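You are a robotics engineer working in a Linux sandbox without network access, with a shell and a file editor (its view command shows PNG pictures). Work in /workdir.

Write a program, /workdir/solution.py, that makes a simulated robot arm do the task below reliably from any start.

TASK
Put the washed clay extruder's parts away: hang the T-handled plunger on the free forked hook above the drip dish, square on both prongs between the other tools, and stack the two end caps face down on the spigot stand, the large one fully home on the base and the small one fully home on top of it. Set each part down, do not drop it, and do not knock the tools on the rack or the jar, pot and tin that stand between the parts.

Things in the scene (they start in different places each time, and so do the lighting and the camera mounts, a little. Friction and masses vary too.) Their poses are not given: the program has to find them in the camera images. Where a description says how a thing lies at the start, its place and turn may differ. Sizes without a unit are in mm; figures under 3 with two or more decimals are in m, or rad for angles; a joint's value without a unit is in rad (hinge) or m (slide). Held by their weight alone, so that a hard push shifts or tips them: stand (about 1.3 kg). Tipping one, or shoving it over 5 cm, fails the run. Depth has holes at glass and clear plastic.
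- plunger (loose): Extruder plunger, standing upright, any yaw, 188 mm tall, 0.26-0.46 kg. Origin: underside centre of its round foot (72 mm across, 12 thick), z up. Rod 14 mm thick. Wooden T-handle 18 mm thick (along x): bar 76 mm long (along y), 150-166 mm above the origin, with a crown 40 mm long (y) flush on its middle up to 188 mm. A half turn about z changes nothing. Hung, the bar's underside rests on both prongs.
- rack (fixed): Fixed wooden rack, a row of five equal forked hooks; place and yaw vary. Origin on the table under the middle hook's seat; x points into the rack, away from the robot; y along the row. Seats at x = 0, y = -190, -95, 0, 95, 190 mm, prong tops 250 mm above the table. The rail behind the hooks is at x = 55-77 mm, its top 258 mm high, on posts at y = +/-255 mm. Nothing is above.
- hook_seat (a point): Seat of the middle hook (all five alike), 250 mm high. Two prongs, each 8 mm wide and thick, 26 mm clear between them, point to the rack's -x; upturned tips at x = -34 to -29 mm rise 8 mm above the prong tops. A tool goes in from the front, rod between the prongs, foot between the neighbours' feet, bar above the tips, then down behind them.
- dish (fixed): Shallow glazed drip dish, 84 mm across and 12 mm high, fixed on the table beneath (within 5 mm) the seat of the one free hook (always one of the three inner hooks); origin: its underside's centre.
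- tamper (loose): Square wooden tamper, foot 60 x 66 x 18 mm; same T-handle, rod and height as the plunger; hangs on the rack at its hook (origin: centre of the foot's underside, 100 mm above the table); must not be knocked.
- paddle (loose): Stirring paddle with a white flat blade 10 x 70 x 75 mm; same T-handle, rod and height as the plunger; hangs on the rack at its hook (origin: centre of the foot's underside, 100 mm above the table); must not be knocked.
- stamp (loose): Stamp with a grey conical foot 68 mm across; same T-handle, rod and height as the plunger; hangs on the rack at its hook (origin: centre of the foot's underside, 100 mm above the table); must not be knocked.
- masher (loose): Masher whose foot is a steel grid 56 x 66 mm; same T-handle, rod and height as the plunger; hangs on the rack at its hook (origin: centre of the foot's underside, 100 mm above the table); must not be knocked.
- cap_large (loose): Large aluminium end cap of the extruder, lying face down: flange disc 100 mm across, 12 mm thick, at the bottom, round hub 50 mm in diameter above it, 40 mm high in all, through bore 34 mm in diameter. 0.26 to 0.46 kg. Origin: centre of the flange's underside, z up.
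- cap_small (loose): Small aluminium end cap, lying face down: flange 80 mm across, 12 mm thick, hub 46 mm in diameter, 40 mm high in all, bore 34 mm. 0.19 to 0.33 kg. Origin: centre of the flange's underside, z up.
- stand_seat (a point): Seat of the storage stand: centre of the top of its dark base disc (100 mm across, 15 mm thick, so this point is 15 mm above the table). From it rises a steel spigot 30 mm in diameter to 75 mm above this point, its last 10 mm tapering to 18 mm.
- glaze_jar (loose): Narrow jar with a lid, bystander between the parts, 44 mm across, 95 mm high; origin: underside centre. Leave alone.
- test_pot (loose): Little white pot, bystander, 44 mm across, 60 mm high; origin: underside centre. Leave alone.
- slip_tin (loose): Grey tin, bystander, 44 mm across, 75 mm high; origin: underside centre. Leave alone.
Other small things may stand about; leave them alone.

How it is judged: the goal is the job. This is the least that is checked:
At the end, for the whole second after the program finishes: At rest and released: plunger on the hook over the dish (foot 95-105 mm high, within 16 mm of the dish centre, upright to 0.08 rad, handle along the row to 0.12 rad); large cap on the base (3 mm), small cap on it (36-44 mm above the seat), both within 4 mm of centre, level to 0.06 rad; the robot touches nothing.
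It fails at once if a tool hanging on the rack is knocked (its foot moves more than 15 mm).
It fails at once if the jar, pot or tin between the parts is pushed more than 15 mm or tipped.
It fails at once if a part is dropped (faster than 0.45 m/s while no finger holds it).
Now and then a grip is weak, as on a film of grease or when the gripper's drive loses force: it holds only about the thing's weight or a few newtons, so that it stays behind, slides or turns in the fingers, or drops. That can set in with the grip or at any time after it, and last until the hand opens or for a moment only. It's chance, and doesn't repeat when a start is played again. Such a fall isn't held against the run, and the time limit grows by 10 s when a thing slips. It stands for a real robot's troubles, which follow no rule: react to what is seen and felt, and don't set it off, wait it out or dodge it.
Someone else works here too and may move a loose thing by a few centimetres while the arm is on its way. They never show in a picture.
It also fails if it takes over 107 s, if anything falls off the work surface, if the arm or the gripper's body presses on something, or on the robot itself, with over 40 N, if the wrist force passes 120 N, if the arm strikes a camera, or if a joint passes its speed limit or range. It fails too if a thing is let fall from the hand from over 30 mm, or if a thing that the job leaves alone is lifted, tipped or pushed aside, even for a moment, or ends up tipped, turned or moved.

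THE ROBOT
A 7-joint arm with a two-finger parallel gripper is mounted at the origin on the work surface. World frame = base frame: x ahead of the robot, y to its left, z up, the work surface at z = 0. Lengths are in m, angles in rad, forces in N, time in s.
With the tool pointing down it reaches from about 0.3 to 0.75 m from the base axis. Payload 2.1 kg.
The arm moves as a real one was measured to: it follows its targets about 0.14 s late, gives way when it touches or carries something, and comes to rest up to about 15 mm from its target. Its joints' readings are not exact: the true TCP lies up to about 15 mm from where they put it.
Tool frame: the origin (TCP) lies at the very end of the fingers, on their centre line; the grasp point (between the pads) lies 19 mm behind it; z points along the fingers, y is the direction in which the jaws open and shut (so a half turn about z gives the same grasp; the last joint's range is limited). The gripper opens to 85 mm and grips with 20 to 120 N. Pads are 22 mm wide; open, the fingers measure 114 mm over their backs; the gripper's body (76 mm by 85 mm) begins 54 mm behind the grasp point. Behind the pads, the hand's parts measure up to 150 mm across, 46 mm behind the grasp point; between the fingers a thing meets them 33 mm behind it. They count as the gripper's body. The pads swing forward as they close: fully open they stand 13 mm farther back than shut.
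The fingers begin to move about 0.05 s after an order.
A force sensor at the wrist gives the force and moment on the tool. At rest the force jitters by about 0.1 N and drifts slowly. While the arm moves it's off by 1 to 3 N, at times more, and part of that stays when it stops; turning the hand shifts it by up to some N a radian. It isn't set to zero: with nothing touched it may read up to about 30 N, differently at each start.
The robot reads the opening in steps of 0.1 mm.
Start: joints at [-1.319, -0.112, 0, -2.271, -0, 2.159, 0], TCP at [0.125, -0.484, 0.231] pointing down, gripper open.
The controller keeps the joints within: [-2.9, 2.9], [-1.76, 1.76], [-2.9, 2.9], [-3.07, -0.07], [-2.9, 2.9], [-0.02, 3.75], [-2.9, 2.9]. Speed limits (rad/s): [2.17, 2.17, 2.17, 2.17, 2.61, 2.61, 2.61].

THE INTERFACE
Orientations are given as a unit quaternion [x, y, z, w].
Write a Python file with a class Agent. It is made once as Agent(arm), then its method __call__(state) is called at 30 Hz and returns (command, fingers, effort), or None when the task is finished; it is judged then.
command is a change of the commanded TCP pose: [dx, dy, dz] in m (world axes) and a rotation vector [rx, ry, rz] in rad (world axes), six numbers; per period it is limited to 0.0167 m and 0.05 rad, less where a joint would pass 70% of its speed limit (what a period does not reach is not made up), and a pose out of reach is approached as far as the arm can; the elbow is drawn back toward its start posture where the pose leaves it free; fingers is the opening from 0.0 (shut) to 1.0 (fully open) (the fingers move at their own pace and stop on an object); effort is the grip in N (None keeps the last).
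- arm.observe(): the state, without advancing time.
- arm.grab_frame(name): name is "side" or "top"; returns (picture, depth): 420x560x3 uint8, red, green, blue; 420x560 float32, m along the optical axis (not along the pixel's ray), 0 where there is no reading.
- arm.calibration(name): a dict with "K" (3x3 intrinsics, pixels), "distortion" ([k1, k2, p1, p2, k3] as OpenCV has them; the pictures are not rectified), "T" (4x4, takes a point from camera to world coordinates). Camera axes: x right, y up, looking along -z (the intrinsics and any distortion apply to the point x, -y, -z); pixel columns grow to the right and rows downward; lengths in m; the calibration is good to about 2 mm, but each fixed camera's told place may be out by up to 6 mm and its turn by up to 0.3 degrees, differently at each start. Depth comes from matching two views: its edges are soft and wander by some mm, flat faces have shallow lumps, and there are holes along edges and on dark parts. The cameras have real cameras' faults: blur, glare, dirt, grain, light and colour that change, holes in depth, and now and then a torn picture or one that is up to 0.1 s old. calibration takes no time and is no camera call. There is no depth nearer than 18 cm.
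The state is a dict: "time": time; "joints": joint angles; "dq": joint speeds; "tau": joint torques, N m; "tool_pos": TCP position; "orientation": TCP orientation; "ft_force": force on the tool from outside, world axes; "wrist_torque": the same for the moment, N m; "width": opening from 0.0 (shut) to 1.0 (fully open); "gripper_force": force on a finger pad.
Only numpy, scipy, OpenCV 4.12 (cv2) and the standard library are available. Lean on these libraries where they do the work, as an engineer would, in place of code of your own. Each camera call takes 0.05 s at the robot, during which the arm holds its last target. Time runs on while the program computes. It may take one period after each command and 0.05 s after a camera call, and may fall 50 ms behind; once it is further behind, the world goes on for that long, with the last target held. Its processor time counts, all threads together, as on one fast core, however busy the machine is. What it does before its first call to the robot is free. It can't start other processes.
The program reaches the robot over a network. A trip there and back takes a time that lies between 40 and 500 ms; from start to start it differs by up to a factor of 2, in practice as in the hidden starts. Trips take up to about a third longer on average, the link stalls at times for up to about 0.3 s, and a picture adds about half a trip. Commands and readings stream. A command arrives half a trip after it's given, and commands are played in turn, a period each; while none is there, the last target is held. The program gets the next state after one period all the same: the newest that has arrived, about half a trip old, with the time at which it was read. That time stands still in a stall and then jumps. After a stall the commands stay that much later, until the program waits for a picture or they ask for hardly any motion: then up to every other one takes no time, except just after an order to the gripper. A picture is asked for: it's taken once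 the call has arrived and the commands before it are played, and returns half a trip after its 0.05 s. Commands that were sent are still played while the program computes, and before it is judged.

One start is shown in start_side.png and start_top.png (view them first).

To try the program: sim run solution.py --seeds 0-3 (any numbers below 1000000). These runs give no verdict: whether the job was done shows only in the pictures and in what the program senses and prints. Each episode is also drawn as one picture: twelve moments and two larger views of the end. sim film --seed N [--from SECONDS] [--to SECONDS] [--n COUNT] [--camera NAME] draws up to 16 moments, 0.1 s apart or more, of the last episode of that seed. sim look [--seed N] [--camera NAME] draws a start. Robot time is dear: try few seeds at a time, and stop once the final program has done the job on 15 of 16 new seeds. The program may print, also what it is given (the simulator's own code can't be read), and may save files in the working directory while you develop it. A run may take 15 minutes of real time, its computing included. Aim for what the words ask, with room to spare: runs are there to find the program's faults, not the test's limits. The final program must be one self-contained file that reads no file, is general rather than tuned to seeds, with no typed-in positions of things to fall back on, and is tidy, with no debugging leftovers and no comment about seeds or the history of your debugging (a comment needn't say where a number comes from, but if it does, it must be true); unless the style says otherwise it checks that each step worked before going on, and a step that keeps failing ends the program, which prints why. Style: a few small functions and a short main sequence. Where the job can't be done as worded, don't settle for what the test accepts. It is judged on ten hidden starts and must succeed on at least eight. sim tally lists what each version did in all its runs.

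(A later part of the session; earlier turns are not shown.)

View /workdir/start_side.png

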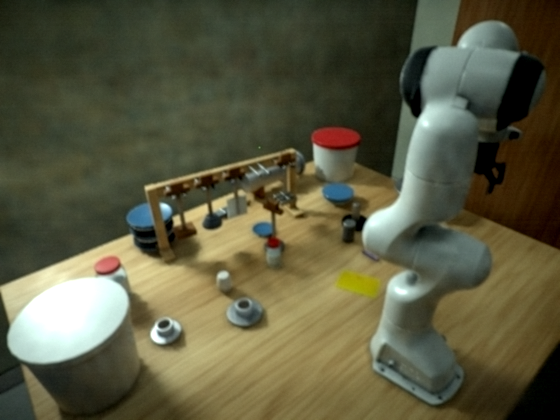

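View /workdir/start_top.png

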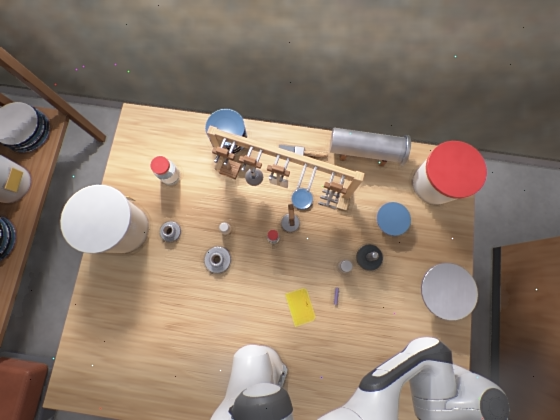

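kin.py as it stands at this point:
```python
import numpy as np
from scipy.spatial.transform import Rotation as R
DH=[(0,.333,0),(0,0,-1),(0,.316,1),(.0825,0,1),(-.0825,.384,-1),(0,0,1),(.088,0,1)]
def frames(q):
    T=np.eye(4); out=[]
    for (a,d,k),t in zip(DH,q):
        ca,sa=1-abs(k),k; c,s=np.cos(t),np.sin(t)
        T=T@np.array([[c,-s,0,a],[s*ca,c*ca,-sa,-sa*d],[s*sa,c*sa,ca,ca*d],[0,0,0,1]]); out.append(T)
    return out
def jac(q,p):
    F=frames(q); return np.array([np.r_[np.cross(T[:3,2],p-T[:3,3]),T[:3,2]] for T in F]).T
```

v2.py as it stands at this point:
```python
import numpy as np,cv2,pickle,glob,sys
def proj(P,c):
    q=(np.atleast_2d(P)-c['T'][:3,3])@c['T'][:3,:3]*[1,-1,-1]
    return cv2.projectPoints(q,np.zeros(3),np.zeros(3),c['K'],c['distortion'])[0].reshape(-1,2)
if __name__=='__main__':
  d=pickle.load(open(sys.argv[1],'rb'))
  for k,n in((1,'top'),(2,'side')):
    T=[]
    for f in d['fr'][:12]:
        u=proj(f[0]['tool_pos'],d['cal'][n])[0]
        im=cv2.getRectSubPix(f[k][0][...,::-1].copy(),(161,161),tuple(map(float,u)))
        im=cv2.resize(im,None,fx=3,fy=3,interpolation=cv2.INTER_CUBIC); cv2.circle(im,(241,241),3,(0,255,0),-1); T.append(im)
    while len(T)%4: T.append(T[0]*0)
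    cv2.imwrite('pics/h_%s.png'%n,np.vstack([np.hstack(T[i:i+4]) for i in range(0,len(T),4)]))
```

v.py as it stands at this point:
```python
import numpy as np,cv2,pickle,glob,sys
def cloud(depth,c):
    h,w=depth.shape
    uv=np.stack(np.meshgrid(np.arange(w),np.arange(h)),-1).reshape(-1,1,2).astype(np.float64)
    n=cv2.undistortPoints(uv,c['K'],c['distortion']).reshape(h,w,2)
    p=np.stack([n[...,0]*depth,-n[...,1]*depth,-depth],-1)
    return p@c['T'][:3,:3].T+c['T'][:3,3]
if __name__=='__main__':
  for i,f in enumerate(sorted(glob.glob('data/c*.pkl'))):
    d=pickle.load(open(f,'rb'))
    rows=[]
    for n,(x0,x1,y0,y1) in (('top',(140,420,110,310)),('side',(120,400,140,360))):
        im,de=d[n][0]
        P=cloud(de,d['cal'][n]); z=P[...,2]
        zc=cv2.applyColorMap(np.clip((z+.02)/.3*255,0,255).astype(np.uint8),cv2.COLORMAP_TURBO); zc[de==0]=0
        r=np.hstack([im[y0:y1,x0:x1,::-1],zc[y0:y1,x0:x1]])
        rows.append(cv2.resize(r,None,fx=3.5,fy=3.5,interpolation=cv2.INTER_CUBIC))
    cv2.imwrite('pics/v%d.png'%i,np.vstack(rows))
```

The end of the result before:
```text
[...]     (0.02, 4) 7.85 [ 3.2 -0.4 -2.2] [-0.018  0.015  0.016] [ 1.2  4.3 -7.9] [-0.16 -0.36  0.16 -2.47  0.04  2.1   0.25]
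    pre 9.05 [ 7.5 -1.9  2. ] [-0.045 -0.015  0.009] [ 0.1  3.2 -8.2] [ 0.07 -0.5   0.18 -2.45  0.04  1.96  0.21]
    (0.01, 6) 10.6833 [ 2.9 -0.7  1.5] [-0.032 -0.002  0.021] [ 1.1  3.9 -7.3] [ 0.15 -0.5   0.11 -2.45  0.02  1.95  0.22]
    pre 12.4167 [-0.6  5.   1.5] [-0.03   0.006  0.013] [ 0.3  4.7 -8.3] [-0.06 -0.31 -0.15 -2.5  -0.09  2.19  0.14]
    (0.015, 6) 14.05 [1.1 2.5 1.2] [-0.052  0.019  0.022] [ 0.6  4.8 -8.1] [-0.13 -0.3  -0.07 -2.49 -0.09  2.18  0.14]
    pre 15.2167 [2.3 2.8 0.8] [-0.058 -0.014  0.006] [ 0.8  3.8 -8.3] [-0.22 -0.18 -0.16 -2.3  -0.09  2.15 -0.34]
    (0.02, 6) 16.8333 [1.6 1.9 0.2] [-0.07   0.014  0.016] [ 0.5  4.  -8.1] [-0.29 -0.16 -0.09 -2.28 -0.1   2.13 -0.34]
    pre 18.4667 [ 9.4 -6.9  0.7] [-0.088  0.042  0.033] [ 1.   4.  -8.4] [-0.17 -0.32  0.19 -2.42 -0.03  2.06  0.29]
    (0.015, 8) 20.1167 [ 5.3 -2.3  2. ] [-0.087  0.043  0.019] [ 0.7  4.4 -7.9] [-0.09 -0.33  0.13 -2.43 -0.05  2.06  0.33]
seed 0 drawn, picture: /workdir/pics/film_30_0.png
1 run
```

```bash
cd /workdir; cat > plot.py <<'E'
import numpy as np,cv2
def plot(fn,t,panels,W=1800,H=260):
    out=[]
    for name,Y in panels:
        Y=np.asarray(Y,float).reshape(len(t),-1); im=np.full((H,W,3),255,np.uint8); lo,hi=np.nanmin(Y),np.nanmax(Y)+1e-9
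        X=(np.array(t)-t[0])/(t[-1]-t[0])*(W-1)
        st=10**np.floor(np.log10((hi-lo)/2.5)); st*=2 if (hi-lo)/st>12 else 1
        for v in np.arange(np.ceil(lo/st),hi/st)*st:
            y=int((hi-v)/(hi-lo)*(H-10)+5); cv2.line(im,(0,y),(W,y),(215,)*3); cv2.putText(im,'%g'%round(v,5),(0,y),0,.4,(0,0,0))
        for v in range(int(t[0])+1,int(t[-1])+1):
            x=int((v-t[0])/(t[-1]-t[0])*W); cv2.line(im,(x,0),(x,H),(215,)*3); cv2.putText(im,str(v),(x,H-3),0,.35,(0,0,0))
        for k,c in zip(range(Y.shape[1]),[(0,0,255),(0,160,0),(255,0,0),(0,0,0),(255,0,255),(200,200,0),(0,160,255)]):
            cv2.polylines(im,[np.c_[X,(hi-Y[:,k])/(hi-lo)*(H-10)+5].astype(np.int32)],False,c,1,cv2.LINE_AA)
        cv2.putText(im,name,(60,15),0,.6,(0,0,0)); im[-1]=0; out.append(im)
    cv2.imwrite(fn,np.vstack(out))
E
python3 - <<'E'
import pickle,glob,numpy as np
from kin import *
from plot import plot
L=pickle.load(open(glob.glob('data/e2*')[0],'rb'))['log']
t=np.arange(len(L))/30
g=lambda k:np.array([l[0][k] for l in L])
P=np.array([l[1] for l in L])
E=np.array([(R.from_quat(l[0]['orientation'])*R.from_quat(l[2]).inv()).as_rotvec() for l in L])
plot('pics/p.png',t,[('err',np.clip(g('tool_pos')-P,-.015,.015)*1e3),('rot',np.clip(E,-.1,.1)),('F',np.clip(g('ft_force'),-12,12)),('dq',np.clip(g('dq'),-.1,.1))])
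np.set_printoptions(suppress=True,linewidth=200,precision=1)
for l in L:
    if l[3]=='press' and l[1][2]<.012: print(l[0]['time'],l[1]*1e3,l[0]['tool_pos']*1e3,l[0]['ft_force'])
E
```

View /workdir/pics/p.png

```text
23.4667 [330. -30.  12.] [328.3 -31.6  28.1] [ 0.5  3.5 -7.9]
23.525 [330.  -30.   11.5] [328.1 -31.6  27.2] [ 0.7  4.2 -8.1]
23.5583 [330. -30.  11.] [328.  -31.6  26.7] [ 1.1  3.8 -7.9]
23.5917 [330.  -30.   10.5] [327.9 -31.5  26.2] [ 1.4  3.7 -7.7]
23.625 [330. -30.  10.] [327.9 -31.5  25.7] [ 0.9  3.5 -8.1]
23.6417 [330.  -30.    9.5] [327.8 -31.5  25.5] [ 0.3  3.7 -8.1]
23.675 [330. -30.   9.] [327.7 -31.4  25. ] [-0.4  3.5 -7.8]
23.7167 [330.  -30.    8.5] [327.6 -31.4  24.4] [ 0.2  3.8 -7.6]
23.75 [330. -30.   8.] [327.6 -31.4  23.9] [ 0.1  4.  -8. ]
23.7917 [330.  -30.    7.5] [327.5 -31.3  23.3] [ 0.7  4.  -7.8]
23.8083 [330. -30.   7.] [327.5 -31.3  23.1] [ 0.8  3.9 -8. ]
23.8083 [330.  -30.    6.5] [327.5 -31.3  23.1] [ 0.8  3.9 -8. ]
23.8833 [330. -30.   6.] [327.5 -31.2  22. ] [ 0.6  3.8 -8.2]
23.9167 [330.  -30.    5.5] [327.5 -31.1  21.6] [ 0.7  3.5 -8.2]
23.95 [330. -30.   5.] [327.6 -31.1  21.1] [ 1.1  3.8 -8.2]
23.9833 [330.  -30.    4.5] [327.6 -31.   20.6] [ 0.6  3.7 -7.9]
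24.0083 [330. -30.   4.] [327.6 -31.   20.3] [ 0.1  3.8 -7.9]
24.0417 [330.  -30.    3.5] [327.6 -30.9  19.8] [ 0.4  4.1 -8.4]
24.0583 [330. -30.   3.] [327.6 -30.9  19.5] [ 0.5  3.9 -8.7]
24.0583 [330.  -30.    2.5] [327.6 -30.9  19.5] [ 0.5  3.9 -8.7]
24.0583 [330. -30.   2.] [327.6 -30.9  19.5] [ 0.5  3.9 -8.7]
24.0583 [330.  -30.    1.5] [327.6 -30.9  19.5] [ 0.5  3.9 -8.7]
24.0583 [330. -30.   1.] [327.6 -30.9  19.5] [ 0.5  3.9 -8.7]
24.0583 [330.  -30.    0.5] [327.6 -30.9  19.5] [ 0.5  3.9 -8.7]
24.0583 [330. -30.  -0.] [327.6 -30.9  19.5] [ 0.5  3.9 -8.7]
24.3167 [330.  -30.   -0.5] [327.8 -30.2  15.8] [ 0.4  3.7 -7.7]
24.35 [330. -30.  -1.] [327.8 -30.1  15.3] [ 0.7  3.6 -7.6]
24.3833 [330.  -30.   -1.5] [327.8 -30.1  14.8] [ 0.4  3.5 -8. ]
24.4167 [330. -30.  -2.] [327.8 -30.   14.3] [ 0.5  3.6 -7.6]
24.45 [330.  -30.   -2.5] [327.8 -29.9  13.9] [ 0.2  3.4 -7.9]
24.4833 [330. -30.  -3.] [327.8 -29.9  13.5] [ 0.3  3.8 -8.3]
24.5 [330.  -30.   -3.5] [327.8 -29.9  13.3] [ 0.2  3.5 -8. ]
24.5 [330. -30.  -4.] [327.8 -29.9  13.3] [ 0.2  3.5 -8. ]
24.5833 [330.  -30.   -4.5] [327.9 -29.9  12.3] [ 0.7  4.  -7.5]
24.6167 [330. -30.  -5.] [328.  -29.9  11.9] [ 0.7  4.3 -7.9]
24.65 [330.  -30.   -5.5] [328.  -29.9  11.5] [ 0.   4.  -7.7]
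24.6833 [330. -30.  -6.] [328.  -29.9  11.1] [ 0.1  4.3 -7.8]
24.7167 [330.  -30.   -6.5] [328.  -29.9  10.6] [-0.2  3.7 -8.1]
24.75 [330. -30.  -7.] [328.  -29.9  10.2] [-0.1  3.8 -8.1]
24.7833 [330.  -30.   -7.5] [328.  -30.    9.7] [-0.1  4.  -7.8]
24.8167 [330. -30.  -8.] [328.  -30.    9.2] [ 0.1  3.9 -8.2]
24.85 [330.  -30.   -8.5] [328.  -30.    8.7] [ 0.6  3.7 -8.1]
24.8917 [330. -30.  -9.] [328.  -30.    8.1] [ 0.5  4.1 -8.3]
24.925 [330.  -30.   -9.5] [328.  -30.1   7.6] [ 0.3  4.  -8.1]
24.95 [330. -30. -10.] [328.  -30.1   7.3] [ 0.7  3.8 -8.2]
24.9833 [330.  -30.  -10.5] [328.  -30.1   6.8] [ 0.5  3.6 -7.9]
25.0 [330. -30. -11.] [328.  -30.2   6.5] [ 0.3  3.6 -8.1]
25.0167 [330.  -30.  -11.5] [328.  -30.2   6.3] [ 0.5  3.6 -8. ]
25.05 [330. -30. -12.] [328.  -30.2   5.8] [ 0.8  3.7 -8.2]
25.125 [330.  -30.  -12.5] [328.1 -30.4   4.6] [ 0.1  3.9 -6.6]
25.15 [330. -30. -13.] [328.2 -30.4   4.4] [-3.1  5.7  2.4]
25.1833 [330.  -30.  -13.5] [328.2 -30.4   4.3] [-4.9  5.7  5.1]
25.2167 [330. -30. -14.] [328.2 -30.3   4.3] [-4.2  5.1  5.4]
25.225 [330.  -30.  -14.5] [328.1 -30.3   4.3] [-4.1  5.1  5.2]
25.2583 [330. -30. -15.] [328.1 -30.4   4.3] [-4.3  5.7  5.3]
25.3 [330.  -30.  -15.5] [328.1 -30.4   4.3] [-4.5  6.1  5.6]
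25.3333 [330. -30. -16.] [328.2 -30.4   4.3] [-4.9  6.5  5.5]
25.3667 [330.  -30.  -16.5] [328.2 -30.4   4.3] [-5.1  6.7  5.8]
25.4 [330. -30. -17.] [328.2 -30.4   4.3] [-5.1  6.8  5.8]
25.45 [330.  -30.  -17.5] [328.2 -30.4   4.3] [-5.4  7.4  6. ]
25.4833 [330. -30. -18.] [328.2 -30.4   4.3] [-5.7  7.8  6.2]
25.5167 [330.  -30.  -18.5] [328.2 -30.4   4.3] [-5.8  8.   6. ]
25.55 [330. -30. -19.] [328.2 -30.4   4.3] [-6.2  7.8  6.3]
25.575 [330.  -30.  -19.5] [328.2 -30.4   4.3] [-6.3  8.4  6.6]
25.6083 [330. -30. -20.] [328.2 -30.4   4.3] [-6.5  8.6  7.3]
25.6417 [330.  -30.  -20.5] [328.2 -30.4   4.3] [-7.5  9.2  8.5]
25.6833 [330. -30. -21.] [328.2 -30.4   4.3] [-8.   9.4  9.5]
25.7167 [330.  -30.  -21.5] [328.2 -30.4   4.3] [-8.3  9.7 10.1]
25.7417 [330. -30. -22.] [328.2 -30.4   4.3] [-8.   9.8 11. ]
25.775 [330. -30. -21.] [328.2 -30.4   4.3] [-8.4 10.  11.9]
25.7833 [330. -30. -20.] [328.2 -30.4   4.3] [-8.4 10.1 12. ]
25.7833 [330. -30. -19.] [328.2 -30.4   4.3] [-8.4 10.1 12. ]
25.7833 [330. -30. -18.] [328.2 -30.4   4.3] [-8.4 10.1 12. ]
25.7833 [330. -30. -17.] [328.2 -30.4   4.3] [-8.4 10.1 12. ]
25.7833 [330. -30. -16.] [328.2 -30.4   4.3] [-8.4 10.1 12. ]
25.9833 [330. -30. -15.] [328.2 -30.3   4.2] [-10.6  10.5  18. ]
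26.0167 [330. -30. -14.] [328.2 -30.3   4.2] [-10.8  10.4  18.7]
26.05 [330. -30. -13.] [328.2 -30.3   4.1] [-11.1  10.4  19.5]
26.0833 [330. -30. -12.] [328.2 -30.3   4.1] [-11.4  10.5  20.1]
26.1167 [330. -30. -11.] [328.2 -30.3   4.1] [-11.5  10.4  20.7]
26.15 [330. -30. -10.] [328.2 -30.3   4.1] [-11.7  10.2  21.2]
26.175 [330. -30.  -9.] [328.2 -30.3   4.1] [-11.9  10.6  21.6]
26.2083 [330. -30.  -8.] [328.2 -30.3   4.1] [-12.2  10.4  22.2]
26.225 [330. -30.  -7.] [328.2 -30.3   4.1] [-12.3  10.6  22.8]
26.2583 [330. -30.  -6.] [328.2 -30.3   4.1] [-12.2  10.3  23.2]
26.3167 [330. -30.  -5.] [328.2 -30.2   4.1] [-12.3   9.9  22.9]
26.35 [330. -30.  -4.] [328.2 -30.2   4.1] [-12.1  10.   23.1]
26.3833 [330. -30.  -3.] [328.2 -30.2   4.1] [-12.6   9.8  22.9]
26.4167 [330. -30.  -2.] [328.2 -30.2   4.1] [-12.2   9.9  22.9]
26.4333 [330. -30.  -1.] [328.2 -30.2   4.1] [-12.2  10.   22.9]
26.45 [330. -30.  -0.] [328.2 -30.2   4.1] [-12.3  10.   22.9]
26.4833 [330. -30.   1.] [328.2 -30.2   4.1] [-12.4  10.2  23.2]
26.5167 [330. -30.   2.] [328.2 -30.3   4.1] [-13.   11.1  23. ]
26.55 [330. -30.   3.] [328.2 -30.3   4.1] [-12.4  10.1  21.5]
26.5917 [330. -30.   4.] [328.2 -30.2   4.1] [-12.3   9.2  20.3]
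26.625 [330. -30.   5.] [328.2 -30.3   4.1] [-11.6   9.2  18.9]
26.6583 [330. -30.   6.] [328.2 -30.3   4.2] [-10.7   9.4  17.5]
26.6917 [330. -30.   7.] [328.2 -30.3   4.2] [-9.7  8.7 15.1]
26.75 [330. -30.   8.] [328.1 -30.3   4.2] [-8.4  7.7 12.3]
26.7833 [330. -30.   9.] [328.1 -30.3   4.2] [-7.6  7.1 10.8]
26.8083 [330. -30.  10.] [328.1 -30.3   4.3] [-7.2  7.   9.4]
26.8417 [330. -30.  11.] [328.1 -30.3   4.3] [-6.7  6.8  8. ]
26.8667 [330. -30.  12.] [328.1 -30.3   4.3] [-6.3  6.6  6.7]
```

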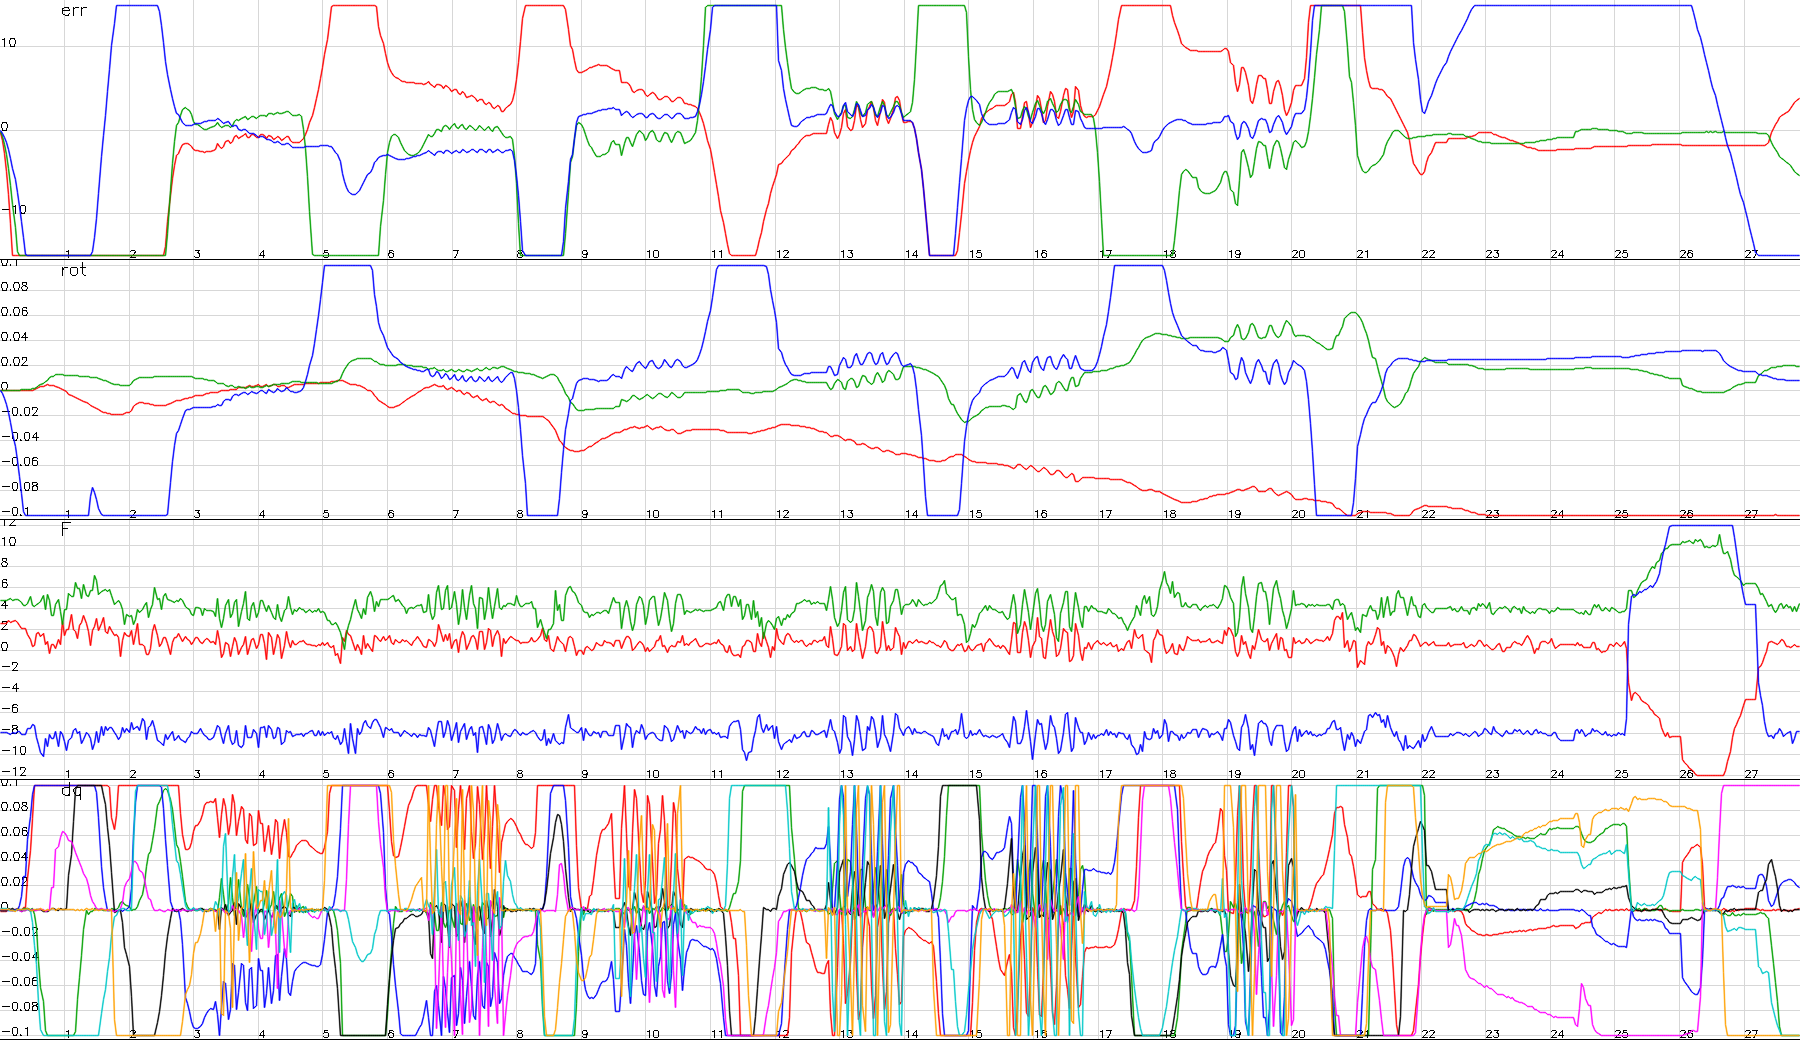

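```bash
cd /workdir; cat > v3.py <<'E'
import numpy as np,cv2,pickle,glob
from v import cloud
from v2 import proj
fs=sorted(glob.glob('data/c*.pkl')); T=[]
X,Y=np.meshgrid(np.arange(.8,.25,-.002),np.arange(.48,-.48,-.002),indexing='ij')
for i,f in enumerate(fs):
    d=pickle.load(open(f,'rb'))
    u=proj(np.c_[X.ravel(),Y.ravel(),0*X.ravel()+.01],d['cal']['top']).reshape(*X.shape,2).astype(np.float32)
    im=cv2.remap(d['top'][0][0][...,::-1],u,None,cv2.INTER_CUBIC); cv2.putText(im,str(i),(5,270),0,.7,(0,0,255),2); T.append(im)
    s=''
    for n in('top','side'):
      for k in range(2):
        P=cloud(d[n][k][1],d['cal'][n]).reshape(-1,3)
        P=P[(abs(P[:,2])<.025)&(P[:,0]>.1)&(P[:,0]<.85)&(abs(P[:,1])<.5)]
        A=np.c_[P[:,0]-.45,P[:,1],np.ones(len(P))]; m=np.ones(len(P),bool)
        for _ in range(4):
            c=np.linalg.lstsq(A[m],P[m,2],rcond=None)[0]; r=P[:,2]-A@c; m=abs(r)<.006
        s+='%s %s %.1f |'%(n,np.round(c*1e3,1),r[m].std()*1e3)
    print(i,s)
cv2.imwrite('pics/all.png',np.vstack([np.hstack(T[i:i+4]) for i in range(0,28,4)]))
E
python3 v3.py
```

View /workdir/pics/all.png

```text
0 top [4.8 0.7 6.8] 2.9 |top [3.9 0.8 6.6] 2.9 |side [6.7 0.3 0.8] 2.6 |side [6.4 0.3 0.7] 2.6 |
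1 top [ 0.3  1.2 -3.3] 2.8 |top [-0.1  0.9 -3.2] 2.9 |side [-2.9  1.  -8.5] 2.6 |side [-3.6  1.2 -8.3] 2.6 |
2 top [ 0.7 -3.2 -5. ] 2.9 |top [ 1.6 -2.8 -4.9] 2.9 |side [ 2.1 -5.   4.2] 2.6 |side [ 2.7 -5.3  4.5] 2.6 |
3 top [-0.9  5.2 -1.2] 2.9 |top [-1.1  5.2 -1.1] 2.9 |side [ 1.7 -2.1 -3.4] 2.6 |side [ 2.1 -2.6 -3.2] 2.6 |
4 top [-0.9 -0.1 -1.6] 2.9 |top [ 0.3 -0.1 -1.4] 2.9 |side [-1.8  2.  -4.7] 2.6 |side [-1.4  2.7 -4.8] 2.6 |
5 top [ 0.5  0.2 -3.8] 2.9 |top [ 0.6  0.9 -3.6] 2.9 |side [1.8 1.8 1.4] 2.7 |side [2.5 1.7 1.8] 2.7 |
6 top [ 2.3 -4.7 -3.3] 2.9 |top [ 2.2 -4.6 -3.3] 2.9 |side [ 3.2 -2.6  6.3] 2.6 |side [ 3.6 -2.   6.2] 2.6 |
7 top [ 4.5 -0.1 -4.8] 2.9 |top [ 4.6  0.2 -4.8] 2.9 |side [ 0.7 -0.4  1.9] 2.6 |side [ 2.1 -0.7  2.3] 2.6 |
8 top [ 0.6 -0.1  3.9] 2.8 |top [ 0.1 -0.3  4. ] 2.9 |side [-0.4 -2.3 -1.6] 2.7 |side [-0.6 -2.2 -1.6] 2.7 |
9 top [ 2.2 -0.5  4.7] 2.9 |top [ 2.6 -0.8  4.7] 2.9 |side [-2.   4.3 -7.8] 2.6 |side [-1.6  3.9 -7.5] 2.7 |
10 top [-0.4  3.7 -1. ] 2.9 |top [-0.6  3.7 -1. ] 2.9 |side [-2.2  2.5 -4.1] 2.7 |side [-1.5  3.4 -4.2] 2.6 |
11 top [-2.2 -0.6  9.1] 2.9 |top [-2.3 -0.8  9. ] 2.9 |side [1.3 0.3 2.1] 2.7 |side [1.7 0.5 2. ] 2.6 |
12 top [2.2 2.9 1.6] 2.9 |top [2.3 2.1 1.8] 2.9 |side [ 2.  -3.1  6.2] 2.6 |side [ 1.6 -2.7  6.1] 2.7 |
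13 top [ 3.8  0.3 -2.7] 2.9 |top [ 5.1  0.  -2.7] 2.9 |side [-3.7 -0.9 -4.7] 2.6 |side [-3.6  0.2 -5.1] 2.7 |
14 top [ 0.8 -1.4  1.8] 2.9 |top [ 1.9 -1.   1.9] 2.9 |side [ 2.2 -2.1  0.9] 2.6 |side [ 3.2 -2.2  0.8] 2.6 |
15 top [-1.5  2.   8.7] 2.9 |top [-1.5  2.4  9. ] 2.9 |side [-1.2 -0.9 -0.2] 2.7 |side [-1.8 -0.8 -0.4] 2.7 |
16 top [ 0.9 -2.7 -8.7] 2.9 |top [ 0.8 -2.7 -8.8] 2.9 |side [ 4.1 -1.   7.6] 2.6 |side [ 4.  -2.3  7.8] 2.5 |
17 top [-1.8  1.4  0.9] 2.9 |top [-1.7  1.6  1.1] 2.8 |side [ 1.8 -2.6  1.5] 2.6 |side [ 2.  -1.7  1.4] 2.6 |
18 top [2.3 2.5 0.4] 2.9 |top [2.  2.6 0.3] 2.9 |side [2.2 3.8 0.2] 2.6 |side [ 2.6  5.1 -0.4] 2.6 |
19 top [2.1 1.2 0.2] 2.9 |top [2.8 1.7 0.3] 2.9 |side [ 4.  -0.2  1.1] 2.6 |side [3.9 0.7 1. ] 2.6 |
20 top [-0.7 -3.6 12.7] 2.9 |top [-0.2 -4.2 12.8] 2.9 |side [ 3.9 -2.4  2.7] 2.6 |side [ 3.  -2.9  2.5] 2.7 |
21 top [3.8 4.6 3.3] 2.8 |top [4.3 4.2 3.3] 2.8 |side [ 0.1 -0.2 -2.9] 2.6 |side [-0.5  0.9 -3.4] 2.6 |
22 top [ 2.   0.6 14.6] 2.8 |top [ 2.5  0.5 14.5] 2.8 |side [-2.4  2.6  0. ] 2.7 |side [-1.8  1.6  0.4] 2.6 |
23 top [ 3.  -0.6  2.2] 2.9 |top [ 2.4 -1.2  2.1] 2.9 |side [-0.7 -0.7 -5.1] 2.6 |side [ 0.3 -0.1 -4.9] 2.6 |
24 top [0.4 1.1 4.8] 2.9 |top [0.7 1.2 5. ] 2.9 |side [ 2.1 -4.5 -0.2] 2.6 |side [ 3.2 -4.5 -0.1] 2.6 |
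25 top [-2.  -0.9 -2.6] 2.9 |top [-2.1 -1.2 -2.5] 2.9 |side [1.4 0.9 1.6] 2.6 |side [1.8 0.7 1.6] 2.6 |
26 top [-0.1  2.8 -8.9] 2.9 |top [-0.2  3.  -9. ] 2.9 |side [ 3.5  0.6 -0.1] 2.7 |side [ 3.3  0.9 -0. ] 2.7 |
27 top [ 1.2 -4.3  1. ] 2.9 |top [ 2.7 -4.6  1.2] 2.9 |side [ 0.9 -0.2 -0.3] 2.6 |side [ 0.5 -0.5 -0.5] 2.6 |
```

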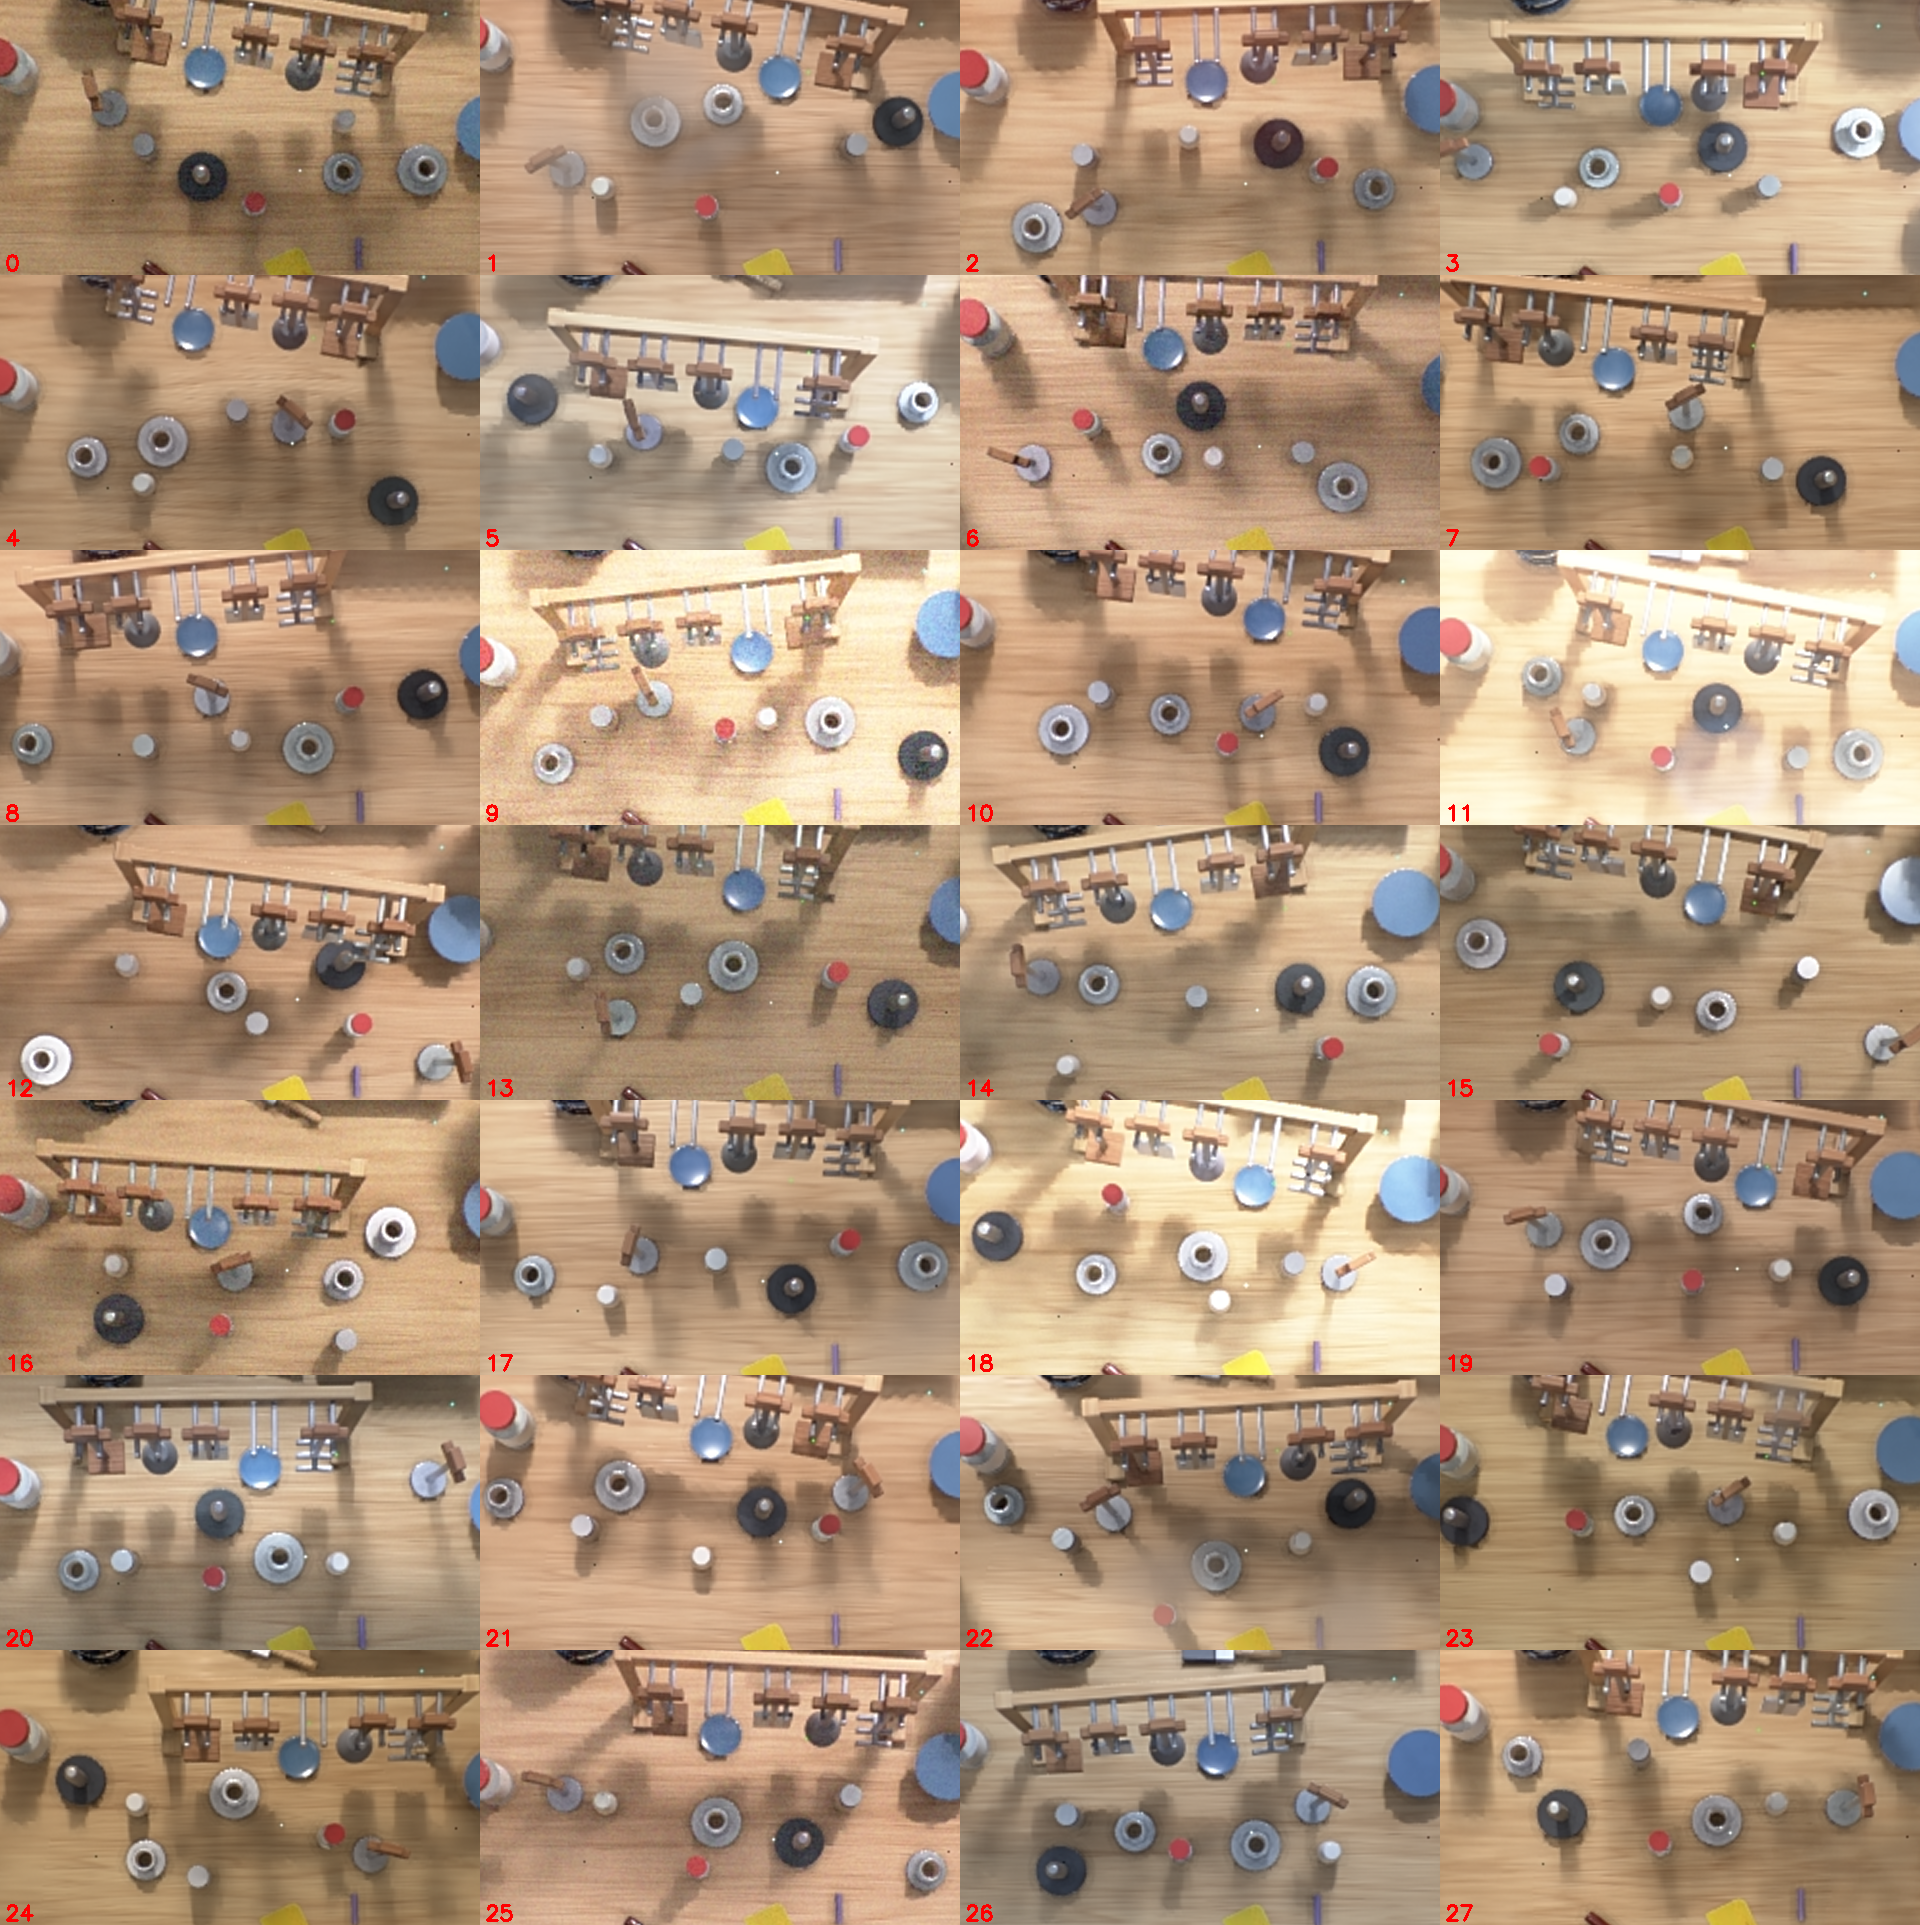

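```bash
cd /workdir; cat > exp3.py <<'E'
import numpy as np, pickle, os
from scipy.spatial.transform import Rotation as R
def down(yaw,tilt=0): return R.from_euler('z',yaw)*R.from_euler('y',tilt)*R.from_euler('x',np.pi)
class Agent:
    def __init__(s, arm):
        s.arm=arm; s.g=None; s.log=[]; s.fr=[]; s.f=1.;s.tag=''
    def __call__(s, st):
        s.st=st
        if s.g is None:
            s.p=st['tool_pos'].copy(); s.r=R.from_quat(st['orientation']); s.g=s.main()
        c=next(s.g,None)
        s.log.append((st,s.p.copy(),s.r.as_quat(),s.tag))
        if c is None:
            pickle.dump(dict(log=s.log,fr=s.fr,cal={n:s.arm.calibration(n) for n in('top','side')}),open('/workdir/data/e3_%d.pkl'%os.getpid(),'wb')); return None
        return c,s.f,40
    def mv(s,p,r,v=.35,T=.4):
        p0,r0=s.p.copy(),s.r; d=np.array(p)-p0; w=(r*r0.inv()).as_rotvec()
        n=int(30*max(1.57*np.linalg.norm(d)/v,1.57*np.linalg.norm(w)/1.2,T))
        u=.5-.5*np.cos(np.pi*np.arange(n+1)/n)
        for a in np.diff(u):
            s.p=s.p+a*d; s.r=R.from_rotvec(a*w)*s.r
            yield np.r_[a*d,a*w]
    def wait(s,t):
        for i in range(int(t*30)): yield np.zeros(6)
    def snap(s):
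        yield from s.wait(.7)
        a=s.arm.grab_frame('top'); sa=s.arm.observe(); b=s.arm.grab_frame('side')
        s.fr.append((sa,a,b,s.arm.observe()))
    def main(s):
        s.fr.append((s.st,s.arm.grab_frame('top'),s.arm.grab_frame('side'),s.st))
        for p,dy,f in [([.36,-.3,.23],0,1),([.38,-.15,.22],0,1),([.38,-.15,.22],.6,.6),([.38,0,.22],0,0),([.38,.15,.22],0,1),([.36,.33,.22],0,1),([.36,.33,.22],-.7,.6),([.5,.33,.35],0,1),([.55,.0,.35],0,1),([.5,-.3,.35],0,1),([.38,0,.22],0,1)]:
            s.f=f
            yield from s.mv(p,down(np.arctan2(p[1]-.62,p[0]+.3)+dy)); yield from s.snap()
        s.tag='id'
        for c in([.45,0,.36],):
          yield from s.mv(c,down(0)); yield from s.wait(.5)
          for k in range(6):
            d=np.eye(6)[k]*(.04 if k<3 else .12)
            for sg in(1,0):
                yield from s.mv(c+sg*d[:3],R.from_rotvec(sg*d[3:])*down(0),T=1.0); yield from s.wait(.4)
E
sim run exp3.py --seeds 0-2; ls data/e3*; python3 v2.py $(ls data/e3*|tail -1)
```

View /workdir/pics/h_side.png

```text
seed 0: ran (47.14 s, 0.28 s of it while the program computed)
  peaks (forces smoothed over 0.04 s; joint_speed as a share of its limit): {'wrist_N': 2.99, 'joint_speed': 0.64}
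seed 1: ran (46.89 s, 0.22 s of it while the program computed)
  peaks (forces smoothed over 0.04 s; joint_speed as a share of its limit): {'wrist_N': 2.62, 'joint_speed': 0.65}
seed 2: ran (46.05 s, 0.38 s of it while the program computed)
  peaks (forces smoothed over 0.04 s; joint_speed as a share of its limit): {'wrist_N': 2.46, 'joint_speed': 0.61}
seed 0 drawn, picture: /workdir/pics/film_33_0.png
seed 1 drawn, picture: /workdir/pics/film_33_1.png
seed 2 drawn, picture: /workdir/pics/film_33_2.png
3 run
data/e3_11143.pkl
data/e3_11145.pkl
data/e3_11146.pkl
```

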